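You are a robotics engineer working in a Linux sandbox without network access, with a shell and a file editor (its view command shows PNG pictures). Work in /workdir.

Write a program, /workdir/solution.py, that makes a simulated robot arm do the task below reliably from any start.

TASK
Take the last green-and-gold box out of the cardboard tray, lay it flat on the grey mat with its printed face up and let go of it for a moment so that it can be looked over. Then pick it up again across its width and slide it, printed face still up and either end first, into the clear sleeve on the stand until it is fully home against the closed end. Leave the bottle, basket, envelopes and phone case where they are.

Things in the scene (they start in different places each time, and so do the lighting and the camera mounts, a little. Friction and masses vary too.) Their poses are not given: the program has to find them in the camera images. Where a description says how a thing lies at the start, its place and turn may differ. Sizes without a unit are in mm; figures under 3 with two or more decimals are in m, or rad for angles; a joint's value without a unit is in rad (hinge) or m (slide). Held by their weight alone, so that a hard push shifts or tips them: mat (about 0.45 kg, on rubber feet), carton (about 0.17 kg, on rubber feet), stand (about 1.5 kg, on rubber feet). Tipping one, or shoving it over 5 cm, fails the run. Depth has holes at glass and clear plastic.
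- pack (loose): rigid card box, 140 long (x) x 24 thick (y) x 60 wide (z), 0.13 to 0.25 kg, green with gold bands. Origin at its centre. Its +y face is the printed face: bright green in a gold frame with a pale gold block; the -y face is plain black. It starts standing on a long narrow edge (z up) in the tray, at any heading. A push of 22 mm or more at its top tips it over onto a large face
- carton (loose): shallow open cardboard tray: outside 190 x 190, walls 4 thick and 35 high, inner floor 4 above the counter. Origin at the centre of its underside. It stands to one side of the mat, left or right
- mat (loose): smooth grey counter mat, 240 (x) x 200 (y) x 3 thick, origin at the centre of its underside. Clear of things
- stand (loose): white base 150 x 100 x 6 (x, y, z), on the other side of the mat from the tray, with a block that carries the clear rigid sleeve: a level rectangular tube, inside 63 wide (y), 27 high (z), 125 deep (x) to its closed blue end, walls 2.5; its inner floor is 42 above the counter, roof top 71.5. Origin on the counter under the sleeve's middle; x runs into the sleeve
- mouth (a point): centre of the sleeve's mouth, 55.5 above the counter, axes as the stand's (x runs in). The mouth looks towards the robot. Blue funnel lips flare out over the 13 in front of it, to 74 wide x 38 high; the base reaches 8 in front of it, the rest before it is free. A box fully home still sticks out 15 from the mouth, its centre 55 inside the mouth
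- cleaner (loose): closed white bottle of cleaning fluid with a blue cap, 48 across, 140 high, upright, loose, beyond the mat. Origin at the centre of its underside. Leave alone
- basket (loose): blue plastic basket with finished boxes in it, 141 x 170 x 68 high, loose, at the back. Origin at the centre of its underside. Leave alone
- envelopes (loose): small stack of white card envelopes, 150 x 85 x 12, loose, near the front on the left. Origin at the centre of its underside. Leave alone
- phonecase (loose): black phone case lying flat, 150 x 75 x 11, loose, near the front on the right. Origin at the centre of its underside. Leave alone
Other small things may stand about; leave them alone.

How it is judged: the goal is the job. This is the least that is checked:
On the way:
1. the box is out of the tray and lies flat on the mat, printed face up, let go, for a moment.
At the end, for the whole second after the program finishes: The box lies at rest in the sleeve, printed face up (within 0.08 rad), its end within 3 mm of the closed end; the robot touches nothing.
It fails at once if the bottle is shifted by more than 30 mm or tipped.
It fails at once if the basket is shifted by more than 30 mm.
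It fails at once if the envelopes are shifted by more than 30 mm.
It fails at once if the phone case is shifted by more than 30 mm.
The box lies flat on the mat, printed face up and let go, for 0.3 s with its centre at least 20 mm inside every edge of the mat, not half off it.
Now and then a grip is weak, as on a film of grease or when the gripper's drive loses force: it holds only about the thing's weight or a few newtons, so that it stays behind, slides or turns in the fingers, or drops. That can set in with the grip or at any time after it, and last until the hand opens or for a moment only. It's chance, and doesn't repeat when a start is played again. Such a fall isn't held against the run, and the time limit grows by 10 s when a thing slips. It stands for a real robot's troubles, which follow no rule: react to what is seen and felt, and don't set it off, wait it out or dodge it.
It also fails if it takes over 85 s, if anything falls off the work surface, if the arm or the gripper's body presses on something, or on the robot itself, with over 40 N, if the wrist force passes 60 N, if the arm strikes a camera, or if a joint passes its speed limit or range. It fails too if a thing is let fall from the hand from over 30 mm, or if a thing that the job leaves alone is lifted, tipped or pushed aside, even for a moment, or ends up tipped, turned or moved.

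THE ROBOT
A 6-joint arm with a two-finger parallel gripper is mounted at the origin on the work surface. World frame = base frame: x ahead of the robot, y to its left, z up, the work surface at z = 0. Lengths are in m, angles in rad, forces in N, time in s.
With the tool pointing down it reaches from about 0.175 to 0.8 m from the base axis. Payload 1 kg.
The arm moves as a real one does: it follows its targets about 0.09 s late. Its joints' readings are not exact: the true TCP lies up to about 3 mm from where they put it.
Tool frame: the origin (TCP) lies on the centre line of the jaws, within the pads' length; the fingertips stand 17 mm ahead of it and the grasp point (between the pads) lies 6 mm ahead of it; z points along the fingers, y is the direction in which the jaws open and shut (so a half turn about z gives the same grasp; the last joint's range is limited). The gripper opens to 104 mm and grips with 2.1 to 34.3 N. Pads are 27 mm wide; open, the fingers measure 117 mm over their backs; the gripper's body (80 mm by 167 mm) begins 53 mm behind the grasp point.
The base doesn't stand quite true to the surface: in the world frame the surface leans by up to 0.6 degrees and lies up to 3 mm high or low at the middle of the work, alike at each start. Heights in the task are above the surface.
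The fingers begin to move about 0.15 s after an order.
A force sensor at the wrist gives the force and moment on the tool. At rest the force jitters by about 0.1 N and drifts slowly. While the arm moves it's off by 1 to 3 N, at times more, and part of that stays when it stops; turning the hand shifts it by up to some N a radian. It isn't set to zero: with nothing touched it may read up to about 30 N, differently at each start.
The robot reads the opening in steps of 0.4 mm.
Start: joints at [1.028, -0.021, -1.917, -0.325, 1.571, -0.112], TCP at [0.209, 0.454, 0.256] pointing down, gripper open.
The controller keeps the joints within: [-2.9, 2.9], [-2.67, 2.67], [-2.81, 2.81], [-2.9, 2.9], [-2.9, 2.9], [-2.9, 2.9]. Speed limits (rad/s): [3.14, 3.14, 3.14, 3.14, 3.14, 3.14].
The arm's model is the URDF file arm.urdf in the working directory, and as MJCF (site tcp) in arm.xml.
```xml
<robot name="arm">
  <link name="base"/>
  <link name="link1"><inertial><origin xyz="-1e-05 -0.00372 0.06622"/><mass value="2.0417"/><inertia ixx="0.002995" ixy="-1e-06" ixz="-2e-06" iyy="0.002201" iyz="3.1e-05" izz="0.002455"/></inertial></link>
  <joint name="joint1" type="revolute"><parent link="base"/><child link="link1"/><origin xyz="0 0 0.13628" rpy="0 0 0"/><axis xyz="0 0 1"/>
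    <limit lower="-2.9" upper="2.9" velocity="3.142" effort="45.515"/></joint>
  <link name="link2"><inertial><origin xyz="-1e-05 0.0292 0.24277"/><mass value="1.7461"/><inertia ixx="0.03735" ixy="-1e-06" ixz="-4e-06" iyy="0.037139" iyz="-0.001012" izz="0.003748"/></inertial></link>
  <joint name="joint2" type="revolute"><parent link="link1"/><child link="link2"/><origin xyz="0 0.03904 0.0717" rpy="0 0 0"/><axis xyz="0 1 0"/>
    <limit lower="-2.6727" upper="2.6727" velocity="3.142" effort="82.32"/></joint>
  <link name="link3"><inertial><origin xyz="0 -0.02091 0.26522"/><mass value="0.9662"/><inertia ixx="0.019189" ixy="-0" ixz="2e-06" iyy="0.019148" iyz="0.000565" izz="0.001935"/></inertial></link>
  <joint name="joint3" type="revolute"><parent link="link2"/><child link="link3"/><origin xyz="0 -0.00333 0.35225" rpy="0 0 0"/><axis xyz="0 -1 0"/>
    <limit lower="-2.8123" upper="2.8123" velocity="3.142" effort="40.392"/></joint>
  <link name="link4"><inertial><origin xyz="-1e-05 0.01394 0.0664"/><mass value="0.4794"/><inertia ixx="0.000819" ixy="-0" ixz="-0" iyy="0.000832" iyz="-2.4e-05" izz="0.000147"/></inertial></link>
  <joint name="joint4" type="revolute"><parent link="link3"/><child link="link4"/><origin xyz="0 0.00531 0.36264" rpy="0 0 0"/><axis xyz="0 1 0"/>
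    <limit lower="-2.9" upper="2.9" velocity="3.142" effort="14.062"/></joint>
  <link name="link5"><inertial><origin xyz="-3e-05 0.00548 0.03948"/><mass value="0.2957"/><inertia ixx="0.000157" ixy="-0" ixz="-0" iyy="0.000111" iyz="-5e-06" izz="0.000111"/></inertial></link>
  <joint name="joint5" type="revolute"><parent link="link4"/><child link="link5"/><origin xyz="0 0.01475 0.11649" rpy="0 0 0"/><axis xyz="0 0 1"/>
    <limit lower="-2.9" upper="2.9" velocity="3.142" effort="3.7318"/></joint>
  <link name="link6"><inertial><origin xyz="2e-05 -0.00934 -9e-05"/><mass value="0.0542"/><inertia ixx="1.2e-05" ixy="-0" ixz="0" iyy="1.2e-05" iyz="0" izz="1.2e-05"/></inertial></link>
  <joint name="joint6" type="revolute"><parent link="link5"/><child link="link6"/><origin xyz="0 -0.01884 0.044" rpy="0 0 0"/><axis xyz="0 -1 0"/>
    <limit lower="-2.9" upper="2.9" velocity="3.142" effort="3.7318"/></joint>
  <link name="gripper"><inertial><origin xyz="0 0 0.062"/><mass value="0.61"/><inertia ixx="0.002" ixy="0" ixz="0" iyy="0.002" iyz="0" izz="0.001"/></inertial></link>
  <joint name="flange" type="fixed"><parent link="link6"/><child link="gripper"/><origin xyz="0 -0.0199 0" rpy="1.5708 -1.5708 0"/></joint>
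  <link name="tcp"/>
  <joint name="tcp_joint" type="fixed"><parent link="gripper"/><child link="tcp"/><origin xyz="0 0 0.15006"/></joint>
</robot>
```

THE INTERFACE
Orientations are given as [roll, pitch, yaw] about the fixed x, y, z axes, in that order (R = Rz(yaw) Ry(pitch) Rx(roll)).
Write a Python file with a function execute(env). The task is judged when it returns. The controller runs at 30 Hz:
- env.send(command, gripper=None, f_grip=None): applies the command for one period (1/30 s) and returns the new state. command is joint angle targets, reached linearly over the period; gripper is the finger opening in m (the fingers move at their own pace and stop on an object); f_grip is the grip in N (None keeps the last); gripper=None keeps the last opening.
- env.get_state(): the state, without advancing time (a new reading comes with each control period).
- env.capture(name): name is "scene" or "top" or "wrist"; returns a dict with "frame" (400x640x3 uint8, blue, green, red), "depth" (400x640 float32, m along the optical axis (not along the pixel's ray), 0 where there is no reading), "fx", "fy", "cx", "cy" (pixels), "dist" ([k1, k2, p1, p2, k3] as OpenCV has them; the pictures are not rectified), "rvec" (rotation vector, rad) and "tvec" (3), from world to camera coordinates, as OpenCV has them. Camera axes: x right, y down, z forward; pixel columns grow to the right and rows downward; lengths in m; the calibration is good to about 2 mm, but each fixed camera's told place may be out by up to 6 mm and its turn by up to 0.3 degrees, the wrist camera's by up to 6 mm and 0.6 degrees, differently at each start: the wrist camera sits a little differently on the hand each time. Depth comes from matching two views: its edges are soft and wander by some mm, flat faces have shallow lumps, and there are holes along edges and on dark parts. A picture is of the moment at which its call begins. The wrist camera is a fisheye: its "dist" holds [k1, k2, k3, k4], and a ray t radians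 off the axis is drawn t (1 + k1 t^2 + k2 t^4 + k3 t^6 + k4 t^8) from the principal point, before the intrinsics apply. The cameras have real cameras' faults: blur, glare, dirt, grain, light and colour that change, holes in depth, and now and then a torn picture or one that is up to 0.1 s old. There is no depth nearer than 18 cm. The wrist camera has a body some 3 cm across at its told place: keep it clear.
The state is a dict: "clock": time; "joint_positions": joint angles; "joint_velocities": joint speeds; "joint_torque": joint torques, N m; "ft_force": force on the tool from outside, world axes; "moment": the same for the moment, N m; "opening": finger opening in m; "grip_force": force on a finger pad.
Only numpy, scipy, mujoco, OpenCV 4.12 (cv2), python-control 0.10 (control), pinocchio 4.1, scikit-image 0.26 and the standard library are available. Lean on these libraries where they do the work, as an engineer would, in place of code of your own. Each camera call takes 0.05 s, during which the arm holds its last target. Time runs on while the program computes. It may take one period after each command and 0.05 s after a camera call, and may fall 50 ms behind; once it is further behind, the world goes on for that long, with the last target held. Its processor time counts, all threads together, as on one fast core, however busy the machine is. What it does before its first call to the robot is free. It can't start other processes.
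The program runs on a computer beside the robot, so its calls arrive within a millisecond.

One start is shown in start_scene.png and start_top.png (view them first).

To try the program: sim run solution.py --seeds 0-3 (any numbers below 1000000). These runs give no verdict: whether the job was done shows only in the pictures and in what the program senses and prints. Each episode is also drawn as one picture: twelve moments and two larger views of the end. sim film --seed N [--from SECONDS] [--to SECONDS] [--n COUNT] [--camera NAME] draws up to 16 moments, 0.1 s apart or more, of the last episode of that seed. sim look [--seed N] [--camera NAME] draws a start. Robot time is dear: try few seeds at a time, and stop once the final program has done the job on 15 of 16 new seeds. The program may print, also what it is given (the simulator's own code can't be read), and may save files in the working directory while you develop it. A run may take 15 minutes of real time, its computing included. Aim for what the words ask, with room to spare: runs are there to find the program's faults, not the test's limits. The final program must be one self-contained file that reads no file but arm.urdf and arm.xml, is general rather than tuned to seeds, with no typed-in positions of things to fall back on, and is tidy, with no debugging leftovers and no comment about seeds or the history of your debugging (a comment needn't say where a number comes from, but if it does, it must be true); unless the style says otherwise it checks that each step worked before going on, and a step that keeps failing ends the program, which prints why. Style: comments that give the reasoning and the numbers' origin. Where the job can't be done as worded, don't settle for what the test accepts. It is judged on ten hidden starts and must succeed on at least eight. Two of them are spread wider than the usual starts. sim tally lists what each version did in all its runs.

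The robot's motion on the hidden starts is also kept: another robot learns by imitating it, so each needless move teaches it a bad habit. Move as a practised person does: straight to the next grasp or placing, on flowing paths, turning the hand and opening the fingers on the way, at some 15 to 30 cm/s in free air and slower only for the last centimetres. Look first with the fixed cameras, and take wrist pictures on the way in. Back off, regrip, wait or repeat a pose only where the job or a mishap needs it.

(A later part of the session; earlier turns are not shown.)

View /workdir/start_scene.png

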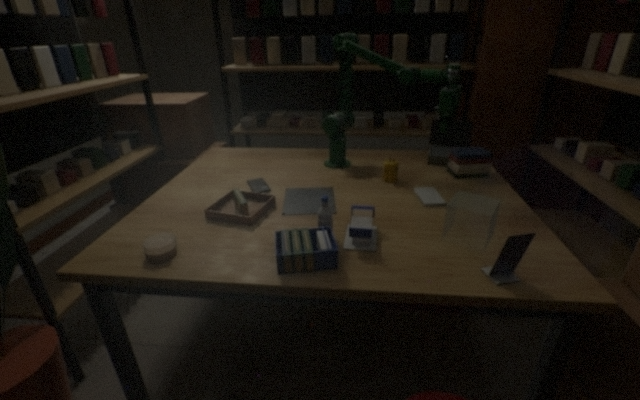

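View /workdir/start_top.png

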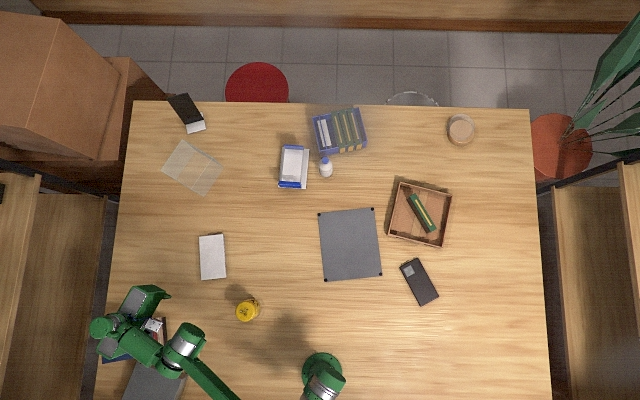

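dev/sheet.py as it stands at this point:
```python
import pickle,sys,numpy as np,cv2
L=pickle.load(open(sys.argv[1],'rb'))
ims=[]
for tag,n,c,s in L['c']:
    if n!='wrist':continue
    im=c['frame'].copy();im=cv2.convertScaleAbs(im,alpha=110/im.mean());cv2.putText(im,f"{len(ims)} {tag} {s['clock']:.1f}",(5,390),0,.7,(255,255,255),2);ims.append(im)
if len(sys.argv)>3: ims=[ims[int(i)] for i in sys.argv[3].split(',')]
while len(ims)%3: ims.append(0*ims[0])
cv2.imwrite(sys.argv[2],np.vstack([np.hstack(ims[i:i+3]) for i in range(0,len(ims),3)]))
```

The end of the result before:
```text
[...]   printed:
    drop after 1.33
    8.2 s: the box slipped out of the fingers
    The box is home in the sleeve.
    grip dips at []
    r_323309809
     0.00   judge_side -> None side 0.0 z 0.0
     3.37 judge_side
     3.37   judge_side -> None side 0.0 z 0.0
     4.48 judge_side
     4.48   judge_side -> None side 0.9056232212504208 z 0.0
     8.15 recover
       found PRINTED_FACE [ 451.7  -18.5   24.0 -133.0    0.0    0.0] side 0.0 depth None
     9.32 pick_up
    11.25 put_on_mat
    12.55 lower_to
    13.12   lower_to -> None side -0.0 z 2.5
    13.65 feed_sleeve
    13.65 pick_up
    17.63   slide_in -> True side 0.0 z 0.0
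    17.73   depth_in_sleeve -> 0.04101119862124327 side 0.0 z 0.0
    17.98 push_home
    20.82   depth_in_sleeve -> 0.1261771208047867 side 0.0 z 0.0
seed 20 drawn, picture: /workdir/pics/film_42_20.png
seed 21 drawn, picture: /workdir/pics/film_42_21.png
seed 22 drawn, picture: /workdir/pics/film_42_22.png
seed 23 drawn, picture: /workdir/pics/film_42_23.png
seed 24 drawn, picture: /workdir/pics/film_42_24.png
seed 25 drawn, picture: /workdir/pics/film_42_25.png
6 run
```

```bash
cd /workdir; python - <<'E'
import pickle
for n in ('r_323309809','r_320080232'):
    print('\n'.join([l for l in pickle.load(open(f'dev/data/{n}.pkl','rb'))['log'] if ' #2 ' not in l or 'SIDE' in l or 'rev' in l or 'EDGE' in l][:42]));print()
E
python dev/plot.py r_293751003 r_323309809; python dev/sheet.py dev/data/r_323309809.pkl pics/a.png 0,1,2;python dev/sheet.py dev/data/r_320080232.pkl pics/b.png 2,3,4;python dev/sheet.py dev/data/r_293751003.pkl pics/c.png 2,3,4; python -c "
import cv2,numpy as np;cv2.imwrite('pics/a.png',np.vstack([cv2.imread('pics/%s.png'%k) for k in 'abc']+[cv2.resize(cv2.imread('pics/p.png'),(1920,800))]))"
```

View /workdir/pics/a.png

```text
 0.00    #2 EDGE_FACE    0.56 d [-0.8 -0.9] -0.96
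 0.00    #2 SIDE_PRINT   0.67 d [0.4 6.3] -0.00
 0.00    #2 rev          -0.06 d [-17.7  18.0] -0.00
 0.00    #2 SIDE_PRINT   0.09 d [ 9.8 11.9] -0.00
 0.00    #2 rev          0.09 d [-3.4 -3.2] -0.00
 0.00 judge_side
 0.00    #2 EDGE_FACE    0.10 d [ 25.2 -30.4] -0.91
 0.00   judge_side -> None side 0.0 z 0.0
 0.00 lay_down
 0.00 pick_up
 0.00    route [0.0 0.0 0.0] crowd 00000000000000000000000000000000000000
 3.37 judge_side
 3.37    #3 EDGE_FACE    0.93 d [-5.9  0.7] 0.21
 3.37    #3 SIDE_PRINT   0.45 d [-10.2 -18.0] -0.00
 3.37    #3 rev          0.37 d [-24.0  18.0] -0.00
 3.37   judge_side -> None side 0.0 z 0.0
 4.48 judge_side
 4.48    #4 EDGE_FACE    0.85 d [-2.3 -0.7] -0.28
 4.48    #4 SIDE_PRINT   0.82 d [-0.4  2.5] -0.00
 4.48    #4 rev          0.04 d [-24.0 -11.6] -0.00
 4.48   judge_side -> None side 0.9056232212504208 z 0.0
 5.50    #5 EDGE_FACE    0.92 d [-5.3  0.8] 0.28
 6.52    route [0.0 0.0 0.0] crowd 3310000000000000000000
 8.15 recover
 9.32    #6 PRINTED_FACE 0.37 d [6.8 0.3] 0.50
 9.32    #6 rev          0.91 d [6.3 0.4] 0.52
   found PRINTED_FACE [ 451.7  -18.5   24.0 -133.0    0.0    0.0] side 0.0 depth None
 9.32 pick_up
10.20    #7 PRINTED_FACE 0.89 d [-3.9  1.0] -0.02
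10.20    #7 rev          0.34 d [-21.0   1.1] 0.05
11.25 put_on_mat
11.25    route [0.0 0.0 0.0] crowd 800000000000
12.55 lower_to
13.12   lower_to -> None side -0.0 z 2.5
13.65 feed_sleeve
13.65 pick_up
14.08    #8 PRINTED_FACE 0.90 d [1.2 4.1] -0.38
14.08    #8 rev          0.44 d [-21.0   4.2] -0.16
15.13    #9 HELD_PRINT   0.91 d [1.0 3.9] -0.00
15.13    #9 rev          0.40 d [-12.0   4.0] -0.00
15.13    align 0.97
15.13    held [ 1.0  3.5  2.8  0.1  0.0 -0.2]

 0.00    #2 EDGE_FACE    0.55 d [1.2 6.5] -3.86
 0.00    #2 SIDE_PRINT   0.12 d [ 24.0 -12.1] 0.00
 0.00    #2 rev          0.83 d [-0.9 -0.8] 0.00
 0.00    #2 SIDE_PRINT   0.21 d [-24.0 -18.0] 0.00
 0.00    #2 rev          0.18 d [7.1 0.7] 0.00
 0.00 judge_side
 0.00    #2 EDGE_FACE    0.87 d [1.8 6.5] 0.60
 0.00    #2 SIDE_PRINT   0.05 d [ 8.6 18.0] -0.00
 0.00    #2 rev          0.75 d [ 4.3 -6.0] -0.00
 0.00   judge_side -> None side -1.1973772557080835 z 0.0
 0.00 lay_down
 0.00 pick_up
 0.00    route [0.0 0.0 0.0] crowd 00000000000000000000000000
 2.48    #3 EDGE_FACE    0.90 d [15.2  3.1] 0.64
 3.53    route [0.0 0.0 0.0] crowd 331000000000000000000000
 4.93 recover
 6.00    #4 EDGE_FACE    0.53 d [-20.0  -0.5] -0.74
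 6.00    #4 SIDE_PRINT   0.49 d [24.0  1.4] -0.00
 6.00    #4 rev          0.12 d [14.8 12.6] -0.00
 6.00    #5 SIDE_PRINT   0.23 d [-24.0  14.0] -0.00
 6.00    #5 rev          0.24 d [21.7  1.1] -0.00
   found EDGE_FACE [551.5  87.9  60.1 159.2   0.0   0.0] side 0.2397672575558153 depth None
 6.00 lay_down
 6.00 pick_up
 6.17 judge_side
 6.17    #6 EDGE_FACE    0.58 d [ 6.0 -0.1] -0.99
 6.17    #6 SIDE_PRINT   0.08 d [-21.8 -18.0] 0.00
 6.17    #6 rev          0.54 d [24.0 18.0] 0.00
 6.17   judge_side -> None side 0.19040694398615876 z 0.0
 7.85 judge_side
 7.85    #7 EDGE_FACE    0.93 d [-28.4  -0.6] -0.23
 7.85    #7 SIDE_PRINT   0.52 d [-7.7 -6.2] -0.00
 7.85    #7 rev          -0.16 d [-14.8   6.3] -0.00
 7.85   judge_side -> None side -0.5076033736192606 z 0.0
 8.87    #8 EDGE_FACE    0.86 d [-21.0  -0.6] -0.46
 9.95    route [ 0.0 -0.0  0.0] crowd 00000000000000
11.35 lower_to
11.85   lower_to -> None side -0.5076033736192606 z 0.6
12.38 feed_sleeve
12.38 pick_up
13.25    #9 PRINTED_FACE 0.45 d [21.0  6.0] 0.33
13.25    #9 rev          0.83 d [-9.5  5.8] 0.45
```

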